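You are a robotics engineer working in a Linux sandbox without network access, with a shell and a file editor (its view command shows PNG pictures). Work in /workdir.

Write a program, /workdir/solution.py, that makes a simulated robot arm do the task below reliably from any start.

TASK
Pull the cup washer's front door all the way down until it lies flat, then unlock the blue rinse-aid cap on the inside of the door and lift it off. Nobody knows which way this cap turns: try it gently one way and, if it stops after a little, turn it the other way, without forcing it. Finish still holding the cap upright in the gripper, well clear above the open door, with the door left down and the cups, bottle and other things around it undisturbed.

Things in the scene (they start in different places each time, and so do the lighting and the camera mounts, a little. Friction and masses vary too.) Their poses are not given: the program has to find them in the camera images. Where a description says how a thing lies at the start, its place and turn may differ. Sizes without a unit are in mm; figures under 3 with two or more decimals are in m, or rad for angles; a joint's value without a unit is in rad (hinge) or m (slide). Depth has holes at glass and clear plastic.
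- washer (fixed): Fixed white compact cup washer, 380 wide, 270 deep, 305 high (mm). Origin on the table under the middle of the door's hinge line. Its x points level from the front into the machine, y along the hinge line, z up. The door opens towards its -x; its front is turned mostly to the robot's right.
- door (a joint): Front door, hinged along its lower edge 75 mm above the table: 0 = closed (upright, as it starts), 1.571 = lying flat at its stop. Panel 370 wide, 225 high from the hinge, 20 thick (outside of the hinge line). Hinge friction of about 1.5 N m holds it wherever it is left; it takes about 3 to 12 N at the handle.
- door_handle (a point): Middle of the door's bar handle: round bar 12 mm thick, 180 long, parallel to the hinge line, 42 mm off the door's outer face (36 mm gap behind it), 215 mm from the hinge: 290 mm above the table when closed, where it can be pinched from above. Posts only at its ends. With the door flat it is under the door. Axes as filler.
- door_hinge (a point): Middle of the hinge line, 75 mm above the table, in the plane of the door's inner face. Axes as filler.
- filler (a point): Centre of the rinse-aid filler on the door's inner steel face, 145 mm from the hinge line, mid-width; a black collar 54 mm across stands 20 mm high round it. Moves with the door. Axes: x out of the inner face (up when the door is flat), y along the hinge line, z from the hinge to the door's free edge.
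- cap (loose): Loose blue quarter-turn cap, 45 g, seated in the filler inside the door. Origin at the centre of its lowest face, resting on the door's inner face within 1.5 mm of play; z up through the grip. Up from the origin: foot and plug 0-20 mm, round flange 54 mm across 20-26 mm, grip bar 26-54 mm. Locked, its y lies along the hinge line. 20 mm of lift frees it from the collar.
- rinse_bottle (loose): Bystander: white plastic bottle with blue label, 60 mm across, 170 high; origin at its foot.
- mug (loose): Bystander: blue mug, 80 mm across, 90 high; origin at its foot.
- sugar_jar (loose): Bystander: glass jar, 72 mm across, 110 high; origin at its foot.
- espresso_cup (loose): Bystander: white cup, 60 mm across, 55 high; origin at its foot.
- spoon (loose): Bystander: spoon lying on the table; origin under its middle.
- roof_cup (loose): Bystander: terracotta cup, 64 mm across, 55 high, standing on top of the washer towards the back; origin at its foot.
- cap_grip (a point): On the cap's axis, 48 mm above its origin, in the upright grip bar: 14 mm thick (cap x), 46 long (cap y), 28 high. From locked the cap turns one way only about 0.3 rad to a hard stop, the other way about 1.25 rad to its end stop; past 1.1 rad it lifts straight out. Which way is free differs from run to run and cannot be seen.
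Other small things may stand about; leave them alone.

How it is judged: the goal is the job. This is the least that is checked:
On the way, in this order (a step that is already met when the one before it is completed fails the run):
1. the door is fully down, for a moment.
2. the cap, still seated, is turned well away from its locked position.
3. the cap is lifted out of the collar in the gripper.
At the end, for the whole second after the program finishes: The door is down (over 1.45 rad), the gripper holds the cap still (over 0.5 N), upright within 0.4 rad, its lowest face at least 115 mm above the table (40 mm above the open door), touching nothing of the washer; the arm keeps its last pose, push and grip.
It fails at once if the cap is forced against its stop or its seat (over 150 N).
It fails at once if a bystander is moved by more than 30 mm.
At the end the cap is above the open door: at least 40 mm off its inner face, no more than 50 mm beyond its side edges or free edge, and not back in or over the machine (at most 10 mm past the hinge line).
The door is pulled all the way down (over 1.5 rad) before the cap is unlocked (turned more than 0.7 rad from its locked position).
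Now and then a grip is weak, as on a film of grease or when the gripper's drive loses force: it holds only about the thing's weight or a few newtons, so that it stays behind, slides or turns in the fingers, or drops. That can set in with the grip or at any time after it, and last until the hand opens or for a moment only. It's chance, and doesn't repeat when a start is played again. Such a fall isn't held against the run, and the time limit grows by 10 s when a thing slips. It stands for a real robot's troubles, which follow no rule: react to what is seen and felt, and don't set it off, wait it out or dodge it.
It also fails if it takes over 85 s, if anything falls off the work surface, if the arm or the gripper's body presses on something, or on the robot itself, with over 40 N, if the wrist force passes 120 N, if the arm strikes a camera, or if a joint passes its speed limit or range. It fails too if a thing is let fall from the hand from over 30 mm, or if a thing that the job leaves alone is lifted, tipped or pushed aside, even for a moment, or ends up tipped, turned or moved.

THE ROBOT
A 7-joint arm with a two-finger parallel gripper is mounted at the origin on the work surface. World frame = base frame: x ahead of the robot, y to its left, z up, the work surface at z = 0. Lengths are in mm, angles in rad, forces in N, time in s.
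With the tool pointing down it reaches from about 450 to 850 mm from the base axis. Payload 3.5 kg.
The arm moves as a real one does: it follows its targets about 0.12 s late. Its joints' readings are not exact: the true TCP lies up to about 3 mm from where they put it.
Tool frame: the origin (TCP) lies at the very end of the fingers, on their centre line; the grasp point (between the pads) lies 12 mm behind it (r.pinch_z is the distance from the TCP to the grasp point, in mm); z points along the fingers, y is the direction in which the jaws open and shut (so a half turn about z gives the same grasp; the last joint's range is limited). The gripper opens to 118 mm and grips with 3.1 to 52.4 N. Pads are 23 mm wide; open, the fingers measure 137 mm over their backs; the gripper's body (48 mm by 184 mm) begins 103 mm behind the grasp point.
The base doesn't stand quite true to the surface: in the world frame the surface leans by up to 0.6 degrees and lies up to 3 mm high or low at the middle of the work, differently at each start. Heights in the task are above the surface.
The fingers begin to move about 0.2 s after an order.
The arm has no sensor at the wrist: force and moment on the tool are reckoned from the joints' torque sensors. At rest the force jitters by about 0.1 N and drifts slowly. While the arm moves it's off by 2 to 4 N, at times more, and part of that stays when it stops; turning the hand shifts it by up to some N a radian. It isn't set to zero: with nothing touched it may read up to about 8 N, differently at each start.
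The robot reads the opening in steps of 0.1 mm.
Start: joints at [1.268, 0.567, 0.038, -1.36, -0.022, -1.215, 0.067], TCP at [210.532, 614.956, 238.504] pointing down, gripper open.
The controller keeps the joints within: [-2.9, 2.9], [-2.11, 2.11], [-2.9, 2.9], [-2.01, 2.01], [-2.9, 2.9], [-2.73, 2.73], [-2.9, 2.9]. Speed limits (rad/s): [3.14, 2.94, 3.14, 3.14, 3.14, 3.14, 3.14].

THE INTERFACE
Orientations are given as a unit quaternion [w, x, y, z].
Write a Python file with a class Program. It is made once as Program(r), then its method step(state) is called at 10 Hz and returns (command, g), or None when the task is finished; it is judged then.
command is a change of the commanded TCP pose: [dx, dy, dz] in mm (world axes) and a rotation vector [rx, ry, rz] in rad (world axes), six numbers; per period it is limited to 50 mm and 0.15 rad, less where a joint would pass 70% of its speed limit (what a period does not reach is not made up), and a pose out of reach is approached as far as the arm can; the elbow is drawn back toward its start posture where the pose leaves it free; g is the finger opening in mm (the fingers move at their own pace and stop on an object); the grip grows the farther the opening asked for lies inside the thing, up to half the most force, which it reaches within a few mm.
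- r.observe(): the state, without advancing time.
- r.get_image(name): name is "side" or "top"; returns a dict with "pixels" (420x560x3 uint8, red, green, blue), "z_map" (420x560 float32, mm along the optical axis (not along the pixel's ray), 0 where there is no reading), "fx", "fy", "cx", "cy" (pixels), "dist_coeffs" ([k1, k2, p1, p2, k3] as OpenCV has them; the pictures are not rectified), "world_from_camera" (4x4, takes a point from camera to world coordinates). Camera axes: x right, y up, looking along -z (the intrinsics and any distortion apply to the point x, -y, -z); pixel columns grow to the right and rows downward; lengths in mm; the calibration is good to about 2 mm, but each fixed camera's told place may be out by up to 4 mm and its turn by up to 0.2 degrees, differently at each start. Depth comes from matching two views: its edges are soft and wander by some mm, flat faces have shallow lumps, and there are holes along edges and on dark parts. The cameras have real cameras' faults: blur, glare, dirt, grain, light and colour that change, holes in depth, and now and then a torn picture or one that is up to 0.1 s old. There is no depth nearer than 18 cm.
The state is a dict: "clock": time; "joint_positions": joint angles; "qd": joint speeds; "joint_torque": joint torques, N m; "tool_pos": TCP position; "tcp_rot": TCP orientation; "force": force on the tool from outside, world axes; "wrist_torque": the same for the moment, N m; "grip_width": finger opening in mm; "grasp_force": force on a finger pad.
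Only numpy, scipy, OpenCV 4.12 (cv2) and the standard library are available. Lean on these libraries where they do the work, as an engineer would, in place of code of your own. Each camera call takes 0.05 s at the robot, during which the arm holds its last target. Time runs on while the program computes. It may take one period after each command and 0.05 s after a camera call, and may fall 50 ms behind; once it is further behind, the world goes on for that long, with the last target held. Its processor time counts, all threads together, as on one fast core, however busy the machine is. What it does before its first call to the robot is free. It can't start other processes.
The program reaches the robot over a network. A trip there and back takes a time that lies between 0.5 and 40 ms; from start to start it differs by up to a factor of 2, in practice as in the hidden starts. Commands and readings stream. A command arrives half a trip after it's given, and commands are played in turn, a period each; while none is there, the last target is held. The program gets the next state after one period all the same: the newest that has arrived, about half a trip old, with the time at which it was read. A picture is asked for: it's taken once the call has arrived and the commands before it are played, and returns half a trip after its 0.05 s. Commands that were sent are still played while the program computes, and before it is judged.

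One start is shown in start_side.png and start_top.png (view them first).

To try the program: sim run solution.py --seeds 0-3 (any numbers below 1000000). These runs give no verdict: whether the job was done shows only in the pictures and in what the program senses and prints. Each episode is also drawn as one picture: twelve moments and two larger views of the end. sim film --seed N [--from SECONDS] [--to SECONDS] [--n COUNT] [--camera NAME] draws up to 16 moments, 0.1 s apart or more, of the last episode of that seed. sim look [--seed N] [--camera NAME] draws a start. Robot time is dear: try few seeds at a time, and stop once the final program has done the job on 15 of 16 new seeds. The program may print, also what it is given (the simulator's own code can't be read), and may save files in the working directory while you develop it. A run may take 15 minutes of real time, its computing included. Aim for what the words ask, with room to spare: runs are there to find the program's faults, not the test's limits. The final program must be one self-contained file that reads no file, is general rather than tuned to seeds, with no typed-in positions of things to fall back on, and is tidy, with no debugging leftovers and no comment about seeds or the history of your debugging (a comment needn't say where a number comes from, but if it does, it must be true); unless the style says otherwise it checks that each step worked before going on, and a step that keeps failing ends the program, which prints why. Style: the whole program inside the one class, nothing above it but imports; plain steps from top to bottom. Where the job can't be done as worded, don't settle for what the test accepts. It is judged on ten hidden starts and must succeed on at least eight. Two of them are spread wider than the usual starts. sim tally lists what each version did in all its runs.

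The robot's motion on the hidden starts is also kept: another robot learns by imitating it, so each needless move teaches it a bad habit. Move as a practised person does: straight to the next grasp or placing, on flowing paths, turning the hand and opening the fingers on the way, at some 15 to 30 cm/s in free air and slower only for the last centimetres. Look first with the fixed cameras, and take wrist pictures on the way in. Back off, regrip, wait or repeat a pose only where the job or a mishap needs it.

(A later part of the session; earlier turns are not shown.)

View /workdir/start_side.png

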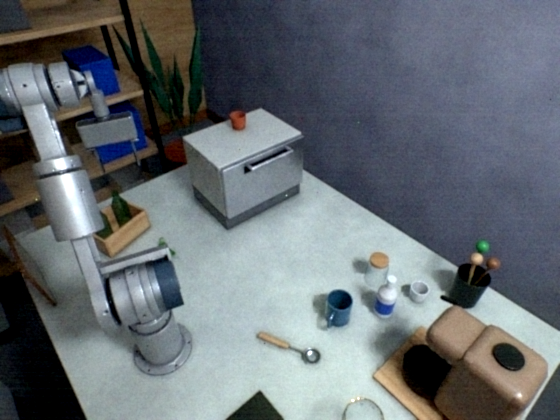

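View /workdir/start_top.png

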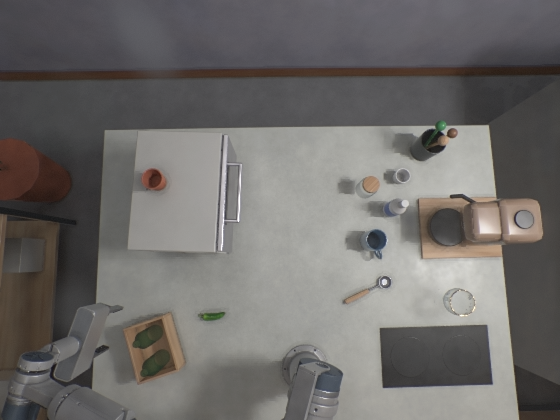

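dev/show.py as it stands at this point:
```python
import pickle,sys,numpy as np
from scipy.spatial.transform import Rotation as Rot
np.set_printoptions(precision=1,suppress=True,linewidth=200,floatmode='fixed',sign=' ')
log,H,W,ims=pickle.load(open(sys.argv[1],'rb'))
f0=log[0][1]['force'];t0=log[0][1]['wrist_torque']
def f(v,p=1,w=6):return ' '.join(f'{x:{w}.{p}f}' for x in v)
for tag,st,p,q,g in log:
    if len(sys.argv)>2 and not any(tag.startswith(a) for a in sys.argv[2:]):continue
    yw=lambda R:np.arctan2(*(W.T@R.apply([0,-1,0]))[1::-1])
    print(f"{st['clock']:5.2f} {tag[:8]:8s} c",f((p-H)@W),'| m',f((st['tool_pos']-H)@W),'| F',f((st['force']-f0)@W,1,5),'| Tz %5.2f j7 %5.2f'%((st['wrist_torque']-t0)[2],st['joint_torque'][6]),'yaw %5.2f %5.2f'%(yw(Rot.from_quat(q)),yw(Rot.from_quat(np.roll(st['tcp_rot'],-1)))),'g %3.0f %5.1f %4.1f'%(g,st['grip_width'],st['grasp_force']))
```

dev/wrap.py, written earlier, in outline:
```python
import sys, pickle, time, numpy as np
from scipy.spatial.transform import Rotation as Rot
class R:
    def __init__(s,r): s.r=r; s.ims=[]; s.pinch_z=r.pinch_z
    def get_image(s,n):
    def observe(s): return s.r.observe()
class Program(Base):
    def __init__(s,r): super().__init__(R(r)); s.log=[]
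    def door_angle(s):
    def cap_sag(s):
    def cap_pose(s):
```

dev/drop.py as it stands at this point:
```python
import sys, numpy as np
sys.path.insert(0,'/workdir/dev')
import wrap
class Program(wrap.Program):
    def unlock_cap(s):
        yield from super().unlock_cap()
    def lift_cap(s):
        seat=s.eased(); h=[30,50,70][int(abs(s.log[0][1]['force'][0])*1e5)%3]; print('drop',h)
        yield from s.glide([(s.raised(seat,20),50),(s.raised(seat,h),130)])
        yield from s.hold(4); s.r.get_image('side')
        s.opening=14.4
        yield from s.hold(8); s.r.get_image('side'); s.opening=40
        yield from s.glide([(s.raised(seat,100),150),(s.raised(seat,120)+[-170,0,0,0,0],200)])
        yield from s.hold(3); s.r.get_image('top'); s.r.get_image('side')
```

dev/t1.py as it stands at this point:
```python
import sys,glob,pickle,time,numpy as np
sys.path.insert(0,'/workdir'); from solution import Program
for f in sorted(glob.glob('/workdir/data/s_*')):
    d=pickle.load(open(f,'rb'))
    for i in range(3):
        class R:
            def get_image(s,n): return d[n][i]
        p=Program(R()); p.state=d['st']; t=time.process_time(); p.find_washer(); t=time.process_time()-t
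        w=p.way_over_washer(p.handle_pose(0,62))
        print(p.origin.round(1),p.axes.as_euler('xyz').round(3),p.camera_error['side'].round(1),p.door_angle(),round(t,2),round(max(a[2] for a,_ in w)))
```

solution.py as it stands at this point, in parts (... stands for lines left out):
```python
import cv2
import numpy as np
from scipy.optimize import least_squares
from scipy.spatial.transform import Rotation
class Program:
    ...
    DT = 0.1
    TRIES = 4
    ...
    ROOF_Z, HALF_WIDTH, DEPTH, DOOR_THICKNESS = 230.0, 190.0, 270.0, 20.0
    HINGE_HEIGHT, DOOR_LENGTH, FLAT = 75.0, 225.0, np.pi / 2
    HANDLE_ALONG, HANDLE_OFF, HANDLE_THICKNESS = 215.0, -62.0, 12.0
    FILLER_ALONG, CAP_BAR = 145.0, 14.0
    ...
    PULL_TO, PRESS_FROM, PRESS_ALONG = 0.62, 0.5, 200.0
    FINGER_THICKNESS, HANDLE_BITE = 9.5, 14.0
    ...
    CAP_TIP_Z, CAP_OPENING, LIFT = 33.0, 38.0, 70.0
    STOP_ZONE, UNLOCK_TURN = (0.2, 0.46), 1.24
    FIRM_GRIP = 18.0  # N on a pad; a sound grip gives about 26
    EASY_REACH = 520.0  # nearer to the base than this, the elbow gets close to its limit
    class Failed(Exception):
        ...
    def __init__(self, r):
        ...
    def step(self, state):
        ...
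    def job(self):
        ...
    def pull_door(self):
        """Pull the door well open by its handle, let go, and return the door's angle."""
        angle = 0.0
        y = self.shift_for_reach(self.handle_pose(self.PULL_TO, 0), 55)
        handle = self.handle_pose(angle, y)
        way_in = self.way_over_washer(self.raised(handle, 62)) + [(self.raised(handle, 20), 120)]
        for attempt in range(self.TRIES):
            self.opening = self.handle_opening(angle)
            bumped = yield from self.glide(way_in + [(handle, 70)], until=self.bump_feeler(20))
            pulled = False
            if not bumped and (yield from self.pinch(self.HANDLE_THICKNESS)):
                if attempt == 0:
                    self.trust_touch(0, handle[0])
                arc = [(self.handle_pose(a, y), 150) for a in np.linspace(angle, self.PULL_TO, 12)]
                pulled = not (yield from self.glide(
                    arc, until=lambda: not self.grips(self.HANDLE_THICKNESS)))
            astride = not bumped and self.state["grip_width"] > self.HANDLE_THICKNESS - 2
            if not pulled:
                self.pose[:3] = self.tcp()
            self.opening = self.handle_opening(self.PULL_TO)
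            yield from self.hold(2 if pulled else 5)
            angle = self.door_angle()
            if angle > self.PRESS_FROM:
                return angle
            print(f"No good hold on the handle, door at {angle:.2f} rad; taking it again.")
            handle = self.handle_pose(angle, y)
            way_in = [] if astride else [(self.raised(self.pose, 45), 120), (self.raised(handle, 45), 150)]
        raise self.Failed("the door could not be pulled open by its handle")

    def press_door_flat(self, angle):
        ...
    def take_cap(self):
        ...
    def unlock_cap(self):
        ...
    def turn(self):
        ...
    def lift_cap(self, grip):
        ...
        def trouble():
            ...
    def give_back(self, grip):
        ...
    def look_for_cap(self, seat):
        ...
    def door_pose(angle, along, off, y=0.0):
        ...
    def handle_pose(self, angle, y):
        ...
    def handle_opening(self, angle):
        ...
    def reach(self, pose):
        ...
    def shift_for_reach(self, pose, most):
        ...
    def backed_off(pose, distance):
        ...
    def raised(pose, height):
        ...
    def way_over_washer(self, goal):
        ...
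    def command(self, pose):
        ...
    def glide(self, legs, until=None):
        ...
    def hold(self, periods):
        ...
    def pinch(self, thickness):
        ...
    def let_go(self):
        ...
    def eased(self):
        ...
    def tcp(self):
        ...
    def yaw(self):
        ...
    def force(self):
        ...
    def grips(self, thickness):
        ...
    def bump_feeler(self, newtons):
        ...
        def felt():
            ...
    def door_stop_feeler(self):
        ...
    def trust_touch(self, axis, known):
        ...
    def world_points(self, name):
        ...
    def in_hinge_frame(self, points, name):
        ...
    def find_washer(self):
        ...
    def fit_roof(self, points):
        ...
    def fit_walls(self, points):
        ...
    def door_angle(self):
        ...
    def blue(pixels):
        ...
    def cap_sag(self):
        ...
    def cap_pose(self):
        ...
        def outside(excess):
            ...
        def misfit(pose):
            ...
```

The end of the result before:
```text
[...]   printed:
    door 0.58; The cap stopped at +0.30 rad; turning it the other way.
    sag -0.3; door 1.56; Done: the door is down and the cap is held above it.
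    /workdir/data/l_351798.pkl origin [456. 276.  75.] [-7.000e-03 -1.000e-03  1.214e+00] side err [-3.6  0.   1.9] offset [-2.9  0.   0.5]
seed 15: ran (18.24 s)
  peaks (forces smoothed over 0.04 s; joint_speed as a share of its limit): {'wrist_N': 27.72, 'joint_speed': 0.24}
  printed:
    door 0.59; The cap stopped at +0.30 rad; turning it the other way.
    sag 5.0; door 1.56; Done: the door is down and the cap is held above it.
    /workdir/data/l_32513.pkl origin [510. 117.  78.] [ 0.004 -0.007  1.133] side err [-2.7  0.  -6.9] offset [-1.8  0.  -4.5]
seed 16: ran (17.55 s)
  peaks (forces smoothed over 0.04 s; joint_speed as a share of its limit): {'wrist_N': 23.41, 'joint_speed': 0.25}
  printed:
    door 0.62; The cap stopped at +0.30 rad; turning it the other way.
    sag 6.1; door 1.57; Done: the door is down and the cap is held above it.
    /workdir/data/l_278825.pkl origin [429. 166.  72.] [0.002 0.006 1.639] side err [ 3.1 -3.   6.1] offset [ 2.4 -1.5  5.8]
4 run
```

```bash
cd /workdir; python3 dev/show.py data/l_285317.pkl | cut -c1-150| sed -n '26,125p'; python3 - <<'E'
import pickle,glob,numpy as np
for f in sorted(glob.glob('/workdir/data/l_*')):
    log,H,W,_=pickle.load(open(f,'rb'))
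    print(np.hypot(*(H-145*W[:,0])[:2]).round(),'j3 min',min(l[1]['joint_positions'][2] for l in log).round(2))
E
ls -t pics | head -4
```

```bash
cd /workdir; sim film --seed 11 --from 0.3 --to 12.3 --n 16 --camera side
```

```text
 2.63 pull_.gl c  -62.0  -54.7  255.1 | m  -55.3  -45.1  289.7 | F   0.3   2.4   0.9 | Tz  0.02 j7  0.60 yaw  0.00  0.04 g  38  38.5  0.0
 2.73 pull_.gl c  -62.2  -55.0  242.8 | m  -60.7  -52.3  275.5 | F   0.8   2.5   0.3 | Tz  0.04 j7  0.59 yaw -0.00  0.01 g  38  38.5  0.0
 2.83 pull_.gl c  -62.2  -55.0  231.6 | m  -63.9  -56.1  261.8 | F   0.9   2.0   1.3 | Tz  0.06 j7  0.59 yaw -0.00 -0.00 g  38  38.5  0.0
 2.93 pull_.gl c  -62.2  -55.0  221.8 | m  -63.5  -56.1  248.8 | F   0.7   1.7   1.6 | Tz  0.02 j7  0.59 yaw -0.00 -0.00 g  38  38.5  0.0
 3.03 pull_.gl c  -62.2  -55.0  213.5 | m  -62.6  -55.5  236.8 | F   1.8   2.4   1.8 | Tz  0.08 j7  0.67 yaw -0.00 -0.00 g  38  38.5  0.0
 3.13 pull_.gl c  -62.2  -55.0  207.5 | m  -62.0  -55.0  226.2 | F   0.4   3.0   0.3 | Tz  0.02 j7  0.59 yaw -0.00 -0.00 g  38  38.5  0.0
 3.23 pull_.gl c  -62.2  -55.0  203.9 | m  -61.7  -54.6  217.1 | F  -0.4   2.7   0.4 | Tz -0.03 j7  0.55 yaw -0.00 -0.00 g  38  38.5  0.0
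 3.33 pull_.gl c  -62.2  -55.0  202.3 | m  -61.3  -54.2  210.2 | F   0.7   1.7  -0.7 | Tz  0.02 j7  0.56 yaw -0.00 -0.00 g  38  38.5  0.0
 3.43 pull_.gl c  -62.2  -55.0  202.2 | m  -61.3  -54.2  205.8 | F   2.0   2.1   0.2 | Tz  0.09 j7  0.66 yaw -0.00 -0.00 g  38  38.5  0.0
 3.53 pinch.ho c  -62.2  -55.0  202.2 | m  -61.5  -54.6  203.5 | F   1.4   2.0   1.2 | Tz  0.06 j7  0.63 yaw -0.00 -0.00 g   0  38.5  0.0
 3.63 pinch.ho c  -62.2  -55.0  202.2 | m  -61.7  -54.8  202.1 | F   1.1   1.7   0.7 | Tz  0.03 j7  0.57 yaw -0.00 -0.00 g   0  38.5  0.0
 3.73 pinch.ho c  -62.2  -55.0  202.2 | m  -61.7  -54.9  201.1 | F   1.6   1.9   0.7 | Tz  0.07 j7  0.68 yaw -0.00 -0.00 g   0  38.5  0.0
 3.83 pinch.ho c  -62.2  -55.0  202.2 | m  -61.8  -54.9  200.6 | F   1.9   1.1   0.5 | Tz  0.07 j7  0.65 yaw -0.00 -0.00 g   0  29.2  0.0
 3.93 pull_.gl c  -63.1  -55.0  201.3 | m  -60.2  -55.0  201.0 | F   3.8  -1.3 -11.0 | Tz -0.10 j7  0.44 yaw -0.00 -0.00 g   0  11.5 25.9
 4.03 pull_.gl c  -70.1  -55.0  198.7 | m  -60.2  -55.0  201.0 | F   7.1  -0.1  -7.0 | Tz -0.09 j7  0.46 yaw -0.00 -0.00 g   0  11.5 26.2
 4.13 pull_.gl c  -81.3  -55.0  194.3 | m  -60.3  -55.0  200.9 | F   8.4   2.3   3.2 | Tz -0.08 j7  0.32 yaw -0.00  0.00 g   0  11.5 26.2
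 4.23 pull_.gl c  -94.9  -55.0  188.3 | m  -64.5  -55.0  199.5 | F   8.5   3.4   7.7 | Tz -0.05 j7 -0.35 yaw -0.00 -0.00 g   0  11.5 26.2
 4.33 pull_.gl c -108.2  -55.0  181.4 | m  -73.4  -55.0  196.3 | F   6.8   3.8   7.6 | Tz -0.16 j7 -0.48 yaw -0.00 -0.00 g   0  11.5 26.2
 4.43 pull_.gl c -121.0  -55.0  173.6 | m  -85.3  -54.9  191.1 | F   7.2   1.3   8.3 | Tz -0.13 j7 -0.46 yaw -0.00  0.00 g   0  11.5 26.2
 4.53 pull_.gl c -133.2  -55.0  164.9 | m  -97.8  -54.7  184.8 | F   6.5  -0.3  11.3 | Tz -0.10 j7 -0.46 yaw -0.00  0.00 g   0  11.5 26.2
 4.63 pull_.gl c -144.8  -55.0  155.5 | m -110.5  -54.6  177.4 | F   5.9   1.2  10.3 | Tz -0.15 j7 -0.48 yaw -0.00  0.00 g   0  11.6 26.2
 4.73 pull_.gl c -155.7  -55.0  145.3 | m -123.3  -54.6  168.8 | F   6.2   0.9   5.5 | Tz -0.23 j7 -0.61 yaw -0.00  0.01 g   0  11.6 26.2
 4.83 pull_.gl c -164.6  -55.0  136.2 | m -135.5  -54.5  159.3 | F   9.4   5.4   3.8 | Tz -0.12 j7 -0.45 yaw -0.00  0.01 g   0  11.6 26.3
 4.93 pull_.gl c -170.4  -55.0  129.8 | m -146.6  -54.4  149.5 | F   7.4   3.5   3.6 | Tz -0.19 j7 -0.49 yaw -0.00  0.01 g   0  11.6 26.2
 5.03 pull_.gl c -173.1  -55.0  126.7 | m -155.8  -54.4  141.0 | F   9.2   3.9  -0.0 | Tz -0.19 j7 -0.50 yaw -0.00  0.01 g   0  11.6 26.2
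 5.13 pull_.gl c -173.6  -55.0  126.2 | m -161.7  -54.4  134.9 | F  10.3   4.6  -1.9 | Tz -0.25 j7 -0.55 yaw -0.00  0.01 g   0  11.6 26.2
 5.23 pull_.ho c -173.6  -55.0  126.2 | m -165.3  -54.4  130.9 | F  10.7   3.2  -2.4 | Tz -0.23 j7 -0.53 yaw -0.00  0.01 g  25  11.6 26.2
 5.33 pull_.ho c -173.6  -55.0  126.2 | m -166.8  -54.4  129.2 | F  10.4   3.8  -2.0 | Tz -0.23 j7 -0.54 yaw -0.00  0.01 g  25  11.6 26.2
 5.43 press.gl c -173.6  -55.0  129.6 | m -167.1  -54.4  128.9 | F  10.1   3.9  -1.0 | Tz -0.23 j7 -0.59 yaw -0.00  0.01 g  25  11.6 26.2
 5.68 press.gl c -173.6  -55.0  138.1 | m -171.6  -55.7  128.1 | F   0.8   1.6   0.9 | Tz  0.02 j7 -0.29 yaw -0.00  0.00 g  25  24.6  0.0
 5.78 press.gl c -173.6  -55.0  151.7 | m -173.6  -54.4  128.2 | F   0.8   1.1   1.5 | Tz -0.02 j7  0.14 yaw -0.00  0.00 g  25  24.9  0.9
 5.88 press.gl c -172.6  -55.0  168.1 | m -173.7  -53.5  131.3 | F   8.4  -1.2  -7.7 | Tz -0.14 j7  0.44 yaw -0.00 -0.00 g  25  25.0  4.5
 5.98 press.gl c -168.2  -55.0  182.7 | m -174.9  -52.5  142.2 | F   1.0   1.6   0.9 | Tz  0.05 j7  0.61 yaw -0.00 -0.00 g   0  24.9  0.0
 6.08 press.gl c -159.5  -55.0  194.9 | m -176.4  -53.3  157.8 | F   1.1   3.5   1.0 | Tz  0.09 j7  0.64 yaw -0.00 -0.01 g   0  24.9  0.0
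 6.18 press.gl c -147.5  -57.3  202.3 | m -173.4  -54.0  173.3 | F   1.0   2.5   1.8 | Tz  0.05 j7  0.65 yaw -0.00 -0.01 g   0  24.9  0.0
 6.28 press.gl c -134.3  -63.0  204.8 | m -168.2  -55.5  186.7 | F  -0.5   3.5   2.8 | Tz  0.02 j7  0.60 yaw -0.00 -0.01 g   0  15.5  0.0
 6.38 press.gl c -121.7  -72.0  203.2 | m -158.3  -57.8  197.3 | F  -0.4   1.7   1.3 | Tz -0.04 j7  0.62 yaw -0.00 -0.01 g   0   2.1  0.0
 6.48 press.gl c -111.4  -83.5  198.5 | m -145.4  -62.5  203.4 | F   0.4   2.5   0.6 | Tz  0.03 j7  0.56 yaw -0.00 -0.01 g   0   0.5  0.0
 6.58 press.gl c -104.6  -95.6  192.6 | m -131.6  -69.3  203.5 | F   1.7   2.6   1.4 | Tz  0.06 j7  0.62 yaw -0.00 -0.01 g   0   0.5  0.0
 6.68 press.gl c -101.8 -108.4  185.4 | m -120.0  -79.8  200.0 | F   1.0   3.1   0.4 | Tz  0.04 j7  0.33 yaw -0.00 -0.00 g   0   0.5  0.0
 6.78 press.gl c -104.3 -119.3  177.0 | m -110.5  -91.1  194.5 | F   1.8   3.2   0.4 | Tz  0.06 j7 -0.19 yaw -0.00 -0.00 g   0   0.5  0.0
 6.88 press.gl c -110.9 -126.5  168.1 | m -106.0 -102.4  187.5 | F   1.9   2.7   1.0 | Tz  0.07 j7 -0.23 yaw -0.00 -0.00 g   0   0.5  0.0
 6.98 press.gl c -120.8 -129.7  158.5 | m -105.6 -114.6  179.5 | F   2.5   2.4   1.2 | Tz  0.11 j7 -0.22 yaw -0.00 -0.00 g   0   0.5  0.0
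 7.08 press.gl c -132.7 -130.0  148.2 | m -108.4 -124.5  172.4 | F   4.3   5.2   4.0 | Tz  0.06 j7 -0.25 yaw -0.00 -0.00 g   0   0.5  1.5
 7.18 press.gl c -144.0 -130.0  137.0 | m -115.0 -130.3  164.6 | F   3.1   8.1   6.7 | Tz -0.01 j7 -0.35 yaw -0.00  0.00 g   0   0.5  2.3
 7.28 press.gl c -154.4 -130.0  124.9 | m -127.2 -131.1  153.7 | F   2.8   5.3   6.8 | Tz  0.04 j7 -0.27 yaw -0.00  0.00 g   0   0.5  2.1
 7.38 press.gl c -163.8 -130.0  112.0 | m -138.7 -131.1  142.7 | F   2.8   4.7   6.0 | Tz  0.03 j7 -0.29 yaw -0.00  0.00 g   0   0.5  1.9
 7.48 press.gl c -172.1 -130.0   98.4 | m -148.9 -131.1  131.5 | F   2.6   4.3   4.9 | Tz -0.02 j7 -0.43 yaw -0.00  0.00 g   0   0.5  1.9
 7.58 press.gl c -179.2 -130.0   84.2 | m -158.7 -131.1  119.0 | F   1.3   4.3   4.3 | Tz -0.04 j7 -0.35 yaw -0.00  0.00 g   0   0.5  1.8
 7.68 press.gl c -185.3 -130.0   69.5 | m -167.6 -131.0  105.5 | F   2.0   5.0   5.0 | Tz  0.05 j7 -0.29 yaw -0.00  0.00 g   0   0.5  1.7
 7.78 press.gl c -190.2 -130.0   54.3 | m -175.5 -131.1   91.5 | F   0.3   3.4   4.2 | Tz -0.07 j7 -0.35 yaw -0.00  0.00 g   0   0.5  1.6
 7.88 press.gl c -193.7 -130.0   39.9 | m -182.3 -131.1   76.9 | F   3.4   5.8   2.8 | Tz  0.06 j7 -0.24 yaw -0.00 -0.00 g   0   0.5  1.5
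 7.98 press.gl c -196.0 -130.0   27.4 | m -188.0 -131.5   62.0 | F   0.8   4.9   3.9 | Tz -0.07 j7 -0.37 yaw -0.00 -0.00 g   0   0.5  1.4
 8.08 press.gl c -197.2 -130.0   17.6 | m -192.3 -131.5   47.3 | F   2.2   3.5   3.9 | Tz  0.05 j7 -0.29 yaw -0.00 -0.00 g   0   0.5  1.4
 8.18 press.gl c -197.8 -130.0   11.2 | m -195.2 -131.5   34.0 | F   1.9   2.2   3.4 | Tz  0.02 j7 -0.29 yaw -0.00 -0.00 g   0   0.5  1.3
 8.28 press.gl c -198.1 -130.0    7.3 | m -197.0 -131.5   23.0 | F  -1.2   1.0   4.7 | Tz -0.09 j7 -0.36 yaw -0.00 -0.00 g   0   0.5  1.2
 8.38 press.gl c -198.2 -130.0    5.2 | m -197.9 -131.5   14.9 | F  -1.8   1.9   3.0 | Tz -0.03 j7 -0.24 yaw -0.00 -0.00 g   0   0.5  1.1
 8.48 press.gl c -198.2 -130.0    4.1 | m -198.2 -131.4    9.9 | F  -0.6   0.9   2.2 | Tz  0.04 j7 -0.21 yaw -0.00 -0.00 g   0   0.5  1.0
 8.58 press.gl c -198.2 -130.0    3.0 | m -198.0 -131.0    7.2 | F  -0.4   1.5   2.0 | Tz  0.06 j7 -0.21 yaw -0.00 -0.00 g   0   0.5  1.0
 8.68 press.gl c -198.2 -130.0    1.9 | m -197.9 -130.7    5.7 | F  -0.0   1.7   1.8 | Tz  0.08 j7 -0.21 yaw -0.00 -0.00 g   0   0.5  1.0
 8.78 press.gl c -198.2 -130.0    0.8 | m -197.8 -130.5    4.5 | F  -0.5   2.1   1.8 | Tz  0.06 j7 -0.14 yaw -0.00  0.00 g   0   0.5  1.0
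 8.88 press.gl c -198.2 -130.0   -0.3 | m -197.8 -130.4    3.3 | F  -0.6   1.6   2.1 | Tz  0.05 j7 -0.22 yaw -0.00  0.00 g   0   0.5  1.0
 8.98 press.gl c -198.2 -130.0   -1.4 | m -197.8 -130.3    2.1 | F  -1.0   1.5   2.4 | Tz  0.01 j7 -0.24 yaw -0.00  0.00 g   0   0.5  1.0
 9.08 press.gl c -198.2 -130.0   -2.5 | m -197.8 -130.2    0.9 | F  -0.9   1.1   2.7 | Tz  0.02 j7 -0.27 yaw -0.00  0.00 g   0   0.5  1.0
 9.18 press.gl c -198.2 -130.0   -3.6 | m -197.8 -130.2   -0.2 | F  -1.2   0.7   3.1 | Tz -0.01 j7 -0.31 yaw -0.00  0.00 g   0   0.5  1.0
 9.28 press.gl c -198.2 -130.0   -4.7 | m -197.8 -130.2   -1.3 | F  -0.5   0.4   3.1 | Tz  0.02 j7 -0.22 yaw -0.00  0.00 g   0   0.5  1.0
 9.38 press.gl c -198.2 -130.0   -5.8 | m -197.8 -130.2   -2.5 | F   0.0   0.7   3.7 | Tz  0.04 j7 -0.27 yaw -0.00  0.00 g   0   0.5  1.0
 9.48 press.gl c -198.2 -130.0   -6.9 | m -197.8 -130.1   -3.6 | F  -0.2   1.2   3.4 | Tz  0.02 j7 -0.26 yaw -0.00 -0.00 g   0   0.5  1.0
 9.58 take_.gl c -198.2 -130.0   -1.2 | m -197.8 -130.2   -4.6 | F   0.2   2.9  15.4 | Tz  0.01 j7 -0.30 yaw -0.00 -0.00 g   0   0.5  7.3
 9.68 take_.gl c -198.2 -130.0    7.3 | m -197.8 -130.1   -4.6 | F   0.2   4.1  27.1 | Tz  0.01 j7 -0.22 yaw -0.00  0.00 g   0   0.5 12.9
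 9.78 take_.gl c -198.2 -130.0   20.9 | m -197.8 -130.1   -4.4 | F   0.5  -0.7   3.0 | Tz  0.04 j7  0.25 yaw -0.00  0.00 g   0   0.5  0.8
 9.88 take_.gl c -198.2 -130.0   37.9 | m -199.3 -125.6   -0.8 | F  -0.7   5.3   0.8 | Tz  0.04 j7  0.58 yaw -0.00 -0.00 g   0   0.5  0.0
 9.98 take_.gl c -197.5 -128.5   52.4 | m -198.9 -125.2   11.7 | F  -0.0   4.3   0.1 | Tz  0.03 j7  0.62 yaw -0.00 -0.00 g   0   0.5  0.0
10.08 take_.gl c -195.7 -124.1   62.3 | m -198.3 -126.7   28.6 | F   1.9   2.1   1.3 | Tz  0.09 j7  0.67 yaw -0.00 -0.00 g  38   0.5  0.0
10.18 take_.gl c -192.6 -116.7   67.3 | m -197.6 -126.1   44.2 | F   0.2  -0.1   2.4 | Tz -0.03 j7  0.50 yaw -0.00 -0.00 g  38   0.5  0.0
10.28 take_.gl c -188.5 -107.1   68.5 | m -196.4 -123.5   56.5 | F   1.8   0.6   2.4 | Tz  0.07 j7  0.65 yaw -0.00 -0.00 g  38   0.5  0.0
10.38 take_.gl c -184.2  -97.0   69.0 | m -192.9 -119.1   64.9 | F   2.7   2.8  -0.2 | Tz  0.16 j7  0.75 yaw -0.00 -0.00 g  38   9.8  0.0
10.48 take_.gl c -179.9  -86.8   69.4 | m -186.9 -113.4   69.8 | F   2.9   1.5   1.1 | Tz  0.13 j7  0.77 yaw -0.00 -0.00 g  38  30.6  0.0
10.58 take_.gl c -175.7  -76.7   69.9 | m -183.9 -101.1   70.2 | F  -0.4   1.6   0.3 | Tz -0.05 j7  0.54 yaw -0.00  0.00 g  38  37.1  0.0
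10.68 take_.gl c -171.4  -66.6   70.4 | m -181.0  -89.2   70.2 | F  -0.2   1.1   0.5 | Tz -0.04 j7  0.57 yaw -0.00  0.00 g  38  37.9  0.0
10.78 take_.gl c -167.1  -56.5   70.8 | m -177.1  -79.8   70.7 | F  -0.3   0.9   0.1 | Tz -0.05 j7  0.60 yaw -0.00  0.00 g  38  38.0  0.0
10.88 take_.gl c -162.8  -46.3   71.3 | m -173.4  -70.2   71.3 | F  -0.1   1.5   1.3 | Tz -0.02 j7  0.61 yaw -0.00  0.00 g  38  38.0  0.0
10.98 take_.gl c -158.5  -36.2   71.8 | m -169.0  -60.0   71.8 | F   0.3   0.3   0.7 | Tz -0.03 j7  0.51 yaw -0.00  0.00 g  38  38.0  0.0
11.08 take_.gl c -154.2  -26.1   72.2 | m -164.7  -49.9   72.3 | F  -0.3   0.8   1.4 | Tz -0.05 j7  0.55 yaw -0.00  0.00 g  38  38.0  0.0
11.18 take_.gl c -150.0  -16.0   72.7 | m -160.4  -39.8   72.9 | F   0.6   2.4   0.3 | Tz  0.02 j7  0.60 yaw -0.00  0.00 g  38  38.0  0.0
11.28 take_.gl c -146.5   -7.7   71.6 | m -155.8  -29.9   74.6 | F   0.1  -0.3   0.8 | Tz -0.04 j7  0.50 yaw -0.00  0.00 g  38  38.0  0.0
11.38 take_.gl c -144.2   -2.4   68.0 | m -151.0  -20.2   76.2 | F   1.7   1.6   0.4 | Tz  0.06 j7  0.34 yaw -0.00  0.00 g  38  38.0  0.0
11.48 take_.gl c -143.3   -0.2   61.9 | m -147.2  -11.2   75.8 | F   0.2   1.0   0.7 | Tz -0.03 j7 -0.38 yaw -0.00  0.00 g  38  38.0  0.0
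11.58 take_.gl c -143.2   -0.0   54.1 | m -144.3   -4.5   73.0 | F   0.5   2.2  -0.2 | Tz  0.00 j7 -0.33 yaw -0.00  0.00 g  38  38.0  0.0
11.68 take_.gl c -143.2    0.0   46.1 | m -142.7   -0.9   67.8 | F   1.4   2.0   1.1 | Tz  0.06 j7 -0.25 yaw -0.00  0.00 g  38  38.0  0.0
11.78 take_.gl c -143.2   -0.0   38.5 | m -142.2    0.3   60.6 | F   1.4   2.3   2.4 | Tz  0.06 j7 -0.28 yaw -0.00  0.00 g  38  38.0  0.0
11.88 take_.gl c -143.2   -0.0   32.9 | m -142.3    0.5   52.5 | F   0.8   1.2   0.4 | Tz  0.02 j7 -0.33 yaw -0.00  0.00 g  38  38.0  0.0
11.98 take_.gl c -143.2   -0.0   29.6 | m -142.4    0.5   44.8 | F   1.6   0.8   2.4 | Tz  0.06 j7 -0.26 yaw -0.00  0.00 g  38  38.0  0.0
12.08 take_.gl c -143.2   -0.0   28.4 | m -142.6    0.5   38.3 | F   1.7   1.8   2.2 | Tz  0.08 j7 -0.20 yaw -0.00  0.00 g  38  38.0  0.0
12.18 pinch.ho c -143.2   -0.0   28.4 | m -142.5    0.4   33.7 | F   0.8   2.1   1.5 | Tz  0.02 j7 -0.23 yaw -0.00  0.00 g   0  38.0  0.0
12.28 pinch.ho c -143.2   -0.0   28.4 | m -142.7    0.3   31.0 | F   0.8   1.5   1.5 | Tz  0.02 j7 -0.24 yaw -0.00  0.00 g   0  38.0  0.0
12.38 pinch.ho c -143.2   -0.0   28.4 | m -142.7    0.2   30.1 | F   0.6   0.9   1.5 | Tz -0.01 j7 -0.23 yaw -0.00  0.00 g   0  38.0  0.0
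12.48 pinch.ho c -143.2   -0.0   28.4 | m -142.5    0.1   29.9 | F   0.9   1.1   1.6 | Tz  0.01 j7 -0.21 yaw -0.00  0.00 g   0  28.6  0.0
12.58 unloc.tu c -142.8   -0.0   28.4 | m -142.0   -0.1   29.7 | F   4.6   1.3   4.7 | Tz  0.01 j7 -0.28 yaw  0.08 -0.00 g   0  13.9 26.1
12.68 unloc.tu c -142.6   -0.0   28.5 | m -142.0   -0.0   29.7 | F   4.2   1.5   8.1 | Tz -0.07 j7 -0.41 yaw  0.16  0.01 g   0  13.9 26.1
440.0 j3 min -0.84
414.0 j3 min -1.14
449.0 j3 min -0.77
429.0 j3 min -1.04
film_27_16.png
film_27_15.png
film_27_12.png
film_27_11.png
```

```text
picture: /workdir/pics/part_2_11.png
```

View /workdir/pics/part_2_11.png

```bash
cd /workdir; python3 - <<'E'
s=open('solution.py').read()
a='''            if not pulled:
                self.pose[:3] = self.tcp()
            self.opening = self.handle_opening(self.PULL_TO)
            yield from self.hold(2 if pulled else 5)
'''
b='''            self.opening = self.handle_opening(self.PULL_TO)
            if not pulled:
                self.pose[:3] = self.tcp()
            yield from self.hold(2 if pulled else 5)
            # The door's friction keeps the hand short of its target: stay centred on the bar.
            self.pose[:3] = self.tcp()
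'''
assert a in s
open('solution.py','w').write(s.replace(a,b))
E
cat > dev/mis.py <<'E'
import sys, numpy as np
sys.path.insert(0,'/workdir/dev')
import wrap
class Mis(wrap.Program):
    n=0; on=False; used=False
    def step(s,st):
        m=s.MODE; tag=s.log[-1][0] if s.log else ''
        z=s.tcp()[2] if s.log else 0
        if not s.used and s.log:
            if (m=='A' and tag=='pull_.gl' and st['grasp_force']>20 and s.tcp()[0]<-75) or (m=='B' and tag=='lift_.gl') or (m in'CE' and tag.startswith('lift') and z>92) or (m=='D' and tag=='lift_.gl' and z>55):
                s.on=s.used=True; print('MISHAP',m,round(st['clock'],1))
        if s.on and m in 'BC' and s.n>0: st=dict(st,grasp_force=26.2,grip_width=13.9)
        c=super().step(st)
        if c is None or not s.on: return c
        s.n+=1
        if m=='A':
            if c[1]>20: s.on=False; return c
            return c[0],30
        if (m=='B' and z>50) or (m in 'CDE' and s.n>2): s.on=False; return c
        return c[0],(15 if m!='E' else 22)
E
for m in A B C D E; do printf "import sys\nsys.path.insert(0,'/workdir/dev')\nimport mis\nclass Program(mis.Mis):\n    MODE='$m'\n" > dev/m$m.py; done
rm data/l_*; for a in "A 17" "B 18" "C 19,16" "D 20" "E 21,22"; do set -- $a; sim run dev/m$1.py --seeds $2 | grep -v drawn; done
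```

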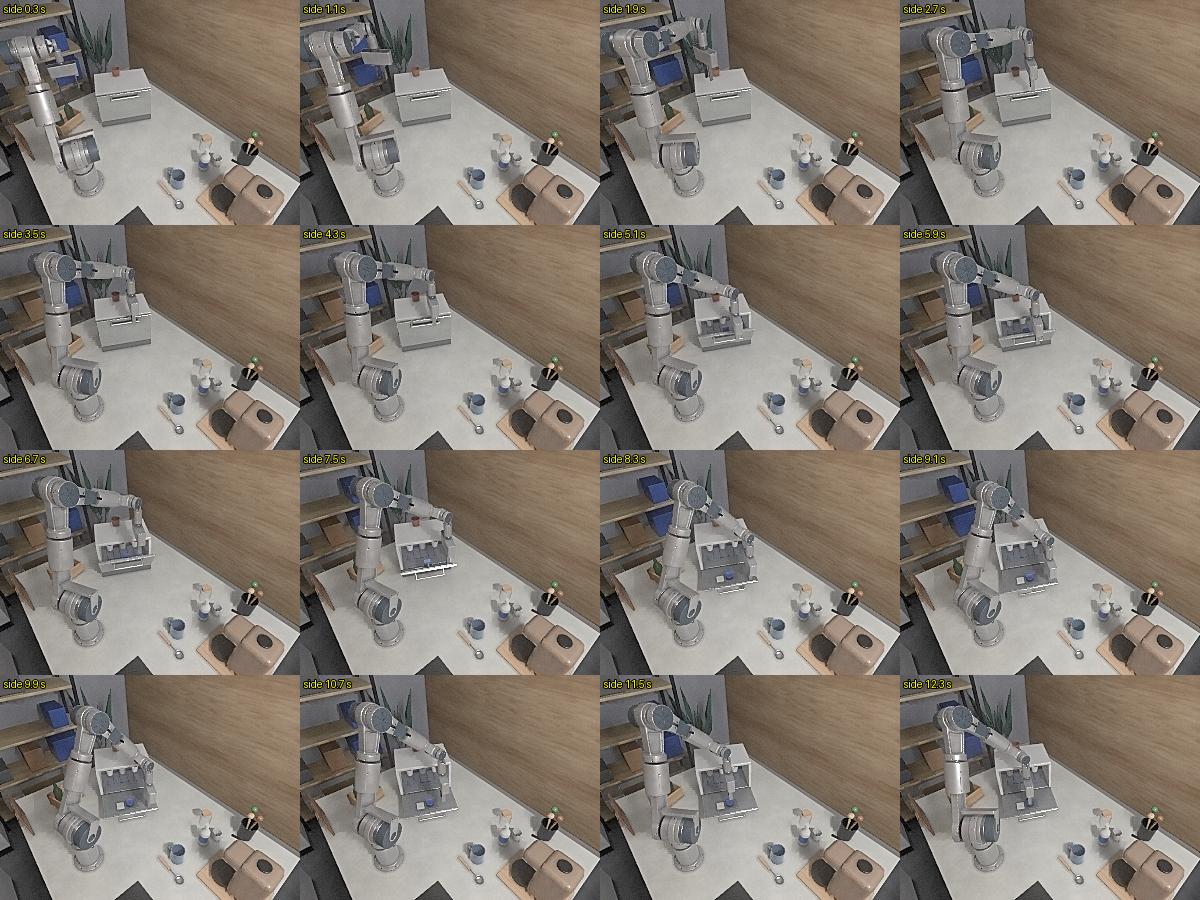

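```text
seed 17: ran (18.35 s)
  peaks (forces smoothed over 0.04 s; joint_speed as a share of its limit): {'wrist_N': 37.68, 'joint_speed': 0.23}
  printed:
    MISHAP A 4.8
    door 0.4; No good hold on the handle, door at 0.40 rad; taking it again.
    door 0.6; sag 10.2; door 1.56; Done: the door is down and the cap is held above it.
    /workdir/data/l_383130.pkl origin [538. 143.  77.] [ 0.003 -0.008  1.322] side err [-4.  -3.7  0.7] offset [-3.3 -1.9  0.2]
1 run
seed 18: ran (25.72 s)
  peaks (forces smoothed over 0.04 s; joint_speed as a share of its limit): {'wrist_N': 83.99, 'joint_speed': 0.25}
  printed:
    door 0.57; MISHAP B 14.5
    The cap slipped or stuck on the way up; taking it again.
    cap [-1.4471e+02  4.5600e+00 -1.0600e+00  1.0400e+00  8.0000e-02  1.1000e-01]
    sag 7.4; door 1.56; Done: the door is down and the cap is held above it.
    /workdir/data/l_195678.pkl origin [477. 263.  76.] [-0.005 -0.007  1.152] side err [1.  0.  5.3] offset [-0.9  0.   1.2]
1 run
seed 19: ran (25.88 s)
  peaks (forces smoothed over 0.04 s; joint_speed as a share of its limit): {'wrist_N': 95.08, 'joint_speed': 0.26}
  printed:
    door 0.58; MISHAP C 15.0
    sag -0.4; door 1.57; The cap slipped or stuck on the way up; taking it again.
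    cap [-1.3995e+02 -1.3500e+00 -1.1500e+00  1.1800e+00 -8.0000e-02  3.0000e-02]
    sag 1.3; door 1.57; Done: the door is down and the cap is held above it.
    /workdir/data/l_234194.pkl origin [467. 329.  75.] [-1.000e-03 -8.000e-03  1.131e+00] side err [-1.7  0.   3.9] offset [-3.3  0.   1.7]
seed 16: ran (25.53 s)
  peaks (forces smoothed over 0.04 s; joint_speed as a share of its limit): {'wrist_N': 68.88, 'joint_speed': 0.25}
  printed:
    door 0.62; The cap stopped at +0.31 rad; turning it the other way.
    MISHAP C 15.7
    sag 5.6; door 1.57; The cap slipped or stuck on the way up; taking it again.
    cap [-1.4367e+02 -7.3000e-01 -1.3500e+00 -1.2300e+00 -4.0000e-02 -6.0000e-02]
    sag 5.2; door 1.57; Done: the door is down and the cap is held above it.
    /workdir/data/l_278825.pkl origin [429. 166.  72.] [0.002 0.006 1.639] side err [ 3.1 -3.   6.1] offset [ 2.4 -1.5  5.7]
2 run
seed 20: ran (24.82 s)
  peaks (forces smoothed over 0.04 s; joint_speed as a share of its limit): {'wrist_N': 57.69, 'joint_speed': 0.25}
  printed:
    door 0.58; MISHAP D 14.9
    The cap slipped or stuck on the way up; taking it again.
    cap [-1.4132e+02  9.8000e-01 -1.8200e+00  1.2100e+00  4.0000e-02  7.0000e-02]
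    sag 2.8; door 1.57; Done: the door is down and the cap is held above it.
    /workdir/data/l_397850.pkl origin [465. 216.  81.] [-0.005  0.008  1.414] side err [ 5.2 -4.6 -8.9] offset [ 3.8 -2.3 -6.9]
1 run
seed 21: ran (25.54 s)
  peaks (forces smoothed over 0.04 s; joint_speed as a share of its limit): {'wrist_N': 62.37, 'joint_speed': 0.23}
  printed:
    door 0.59; The cap stopped at +0.31 rad; turning it the other way.
    MISHAP E 15.7
    sag -0.2; door 1.57; The cap slipped or stuck on the way up; taking it again.
    cap [-1.4023e+02  5.3000e-01  6.3000e-01 -1.1300e+00 -9.0000e-02  8.0000e-02]
    sag 3.6; door 1.56; Done: the door is down and the cap is held above it.
    /workdir/data/l_379298.pkl origin [629. 140.  78.] [0.006 0.004 1.152] side err [-9.6  1.3 -4.1] offset [-5.9  0.7 -0.8]
seed 22: ran (24.41 s)
  peaks (forces smoothed over 0.04 s; joint_speed as a share of its limit): {'wrist_N': 45.3, 'joint_speed': 0.23}
  printed:
    door 0.6; MISHAP E 15.0
    sag 0.2; door 1.58; The cap slipped or stuck on the way up; taking it again.
    cap [-1.4671e+02  9.6600e+00  8.9100e+00  1.1100e+00  1.5000e-01  8.0000e-02]
    sag 2.5; door 1.57; Done: the door is down and the cap is held above it.
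    /workdir/data/l_92173.pkl origin [564. 150.  82.] [0.004 0.003 1.49 ] side err [ 5.3 -0.6 -7.4] offset [ 3.2 -0.3 -7.9]
2 run
```

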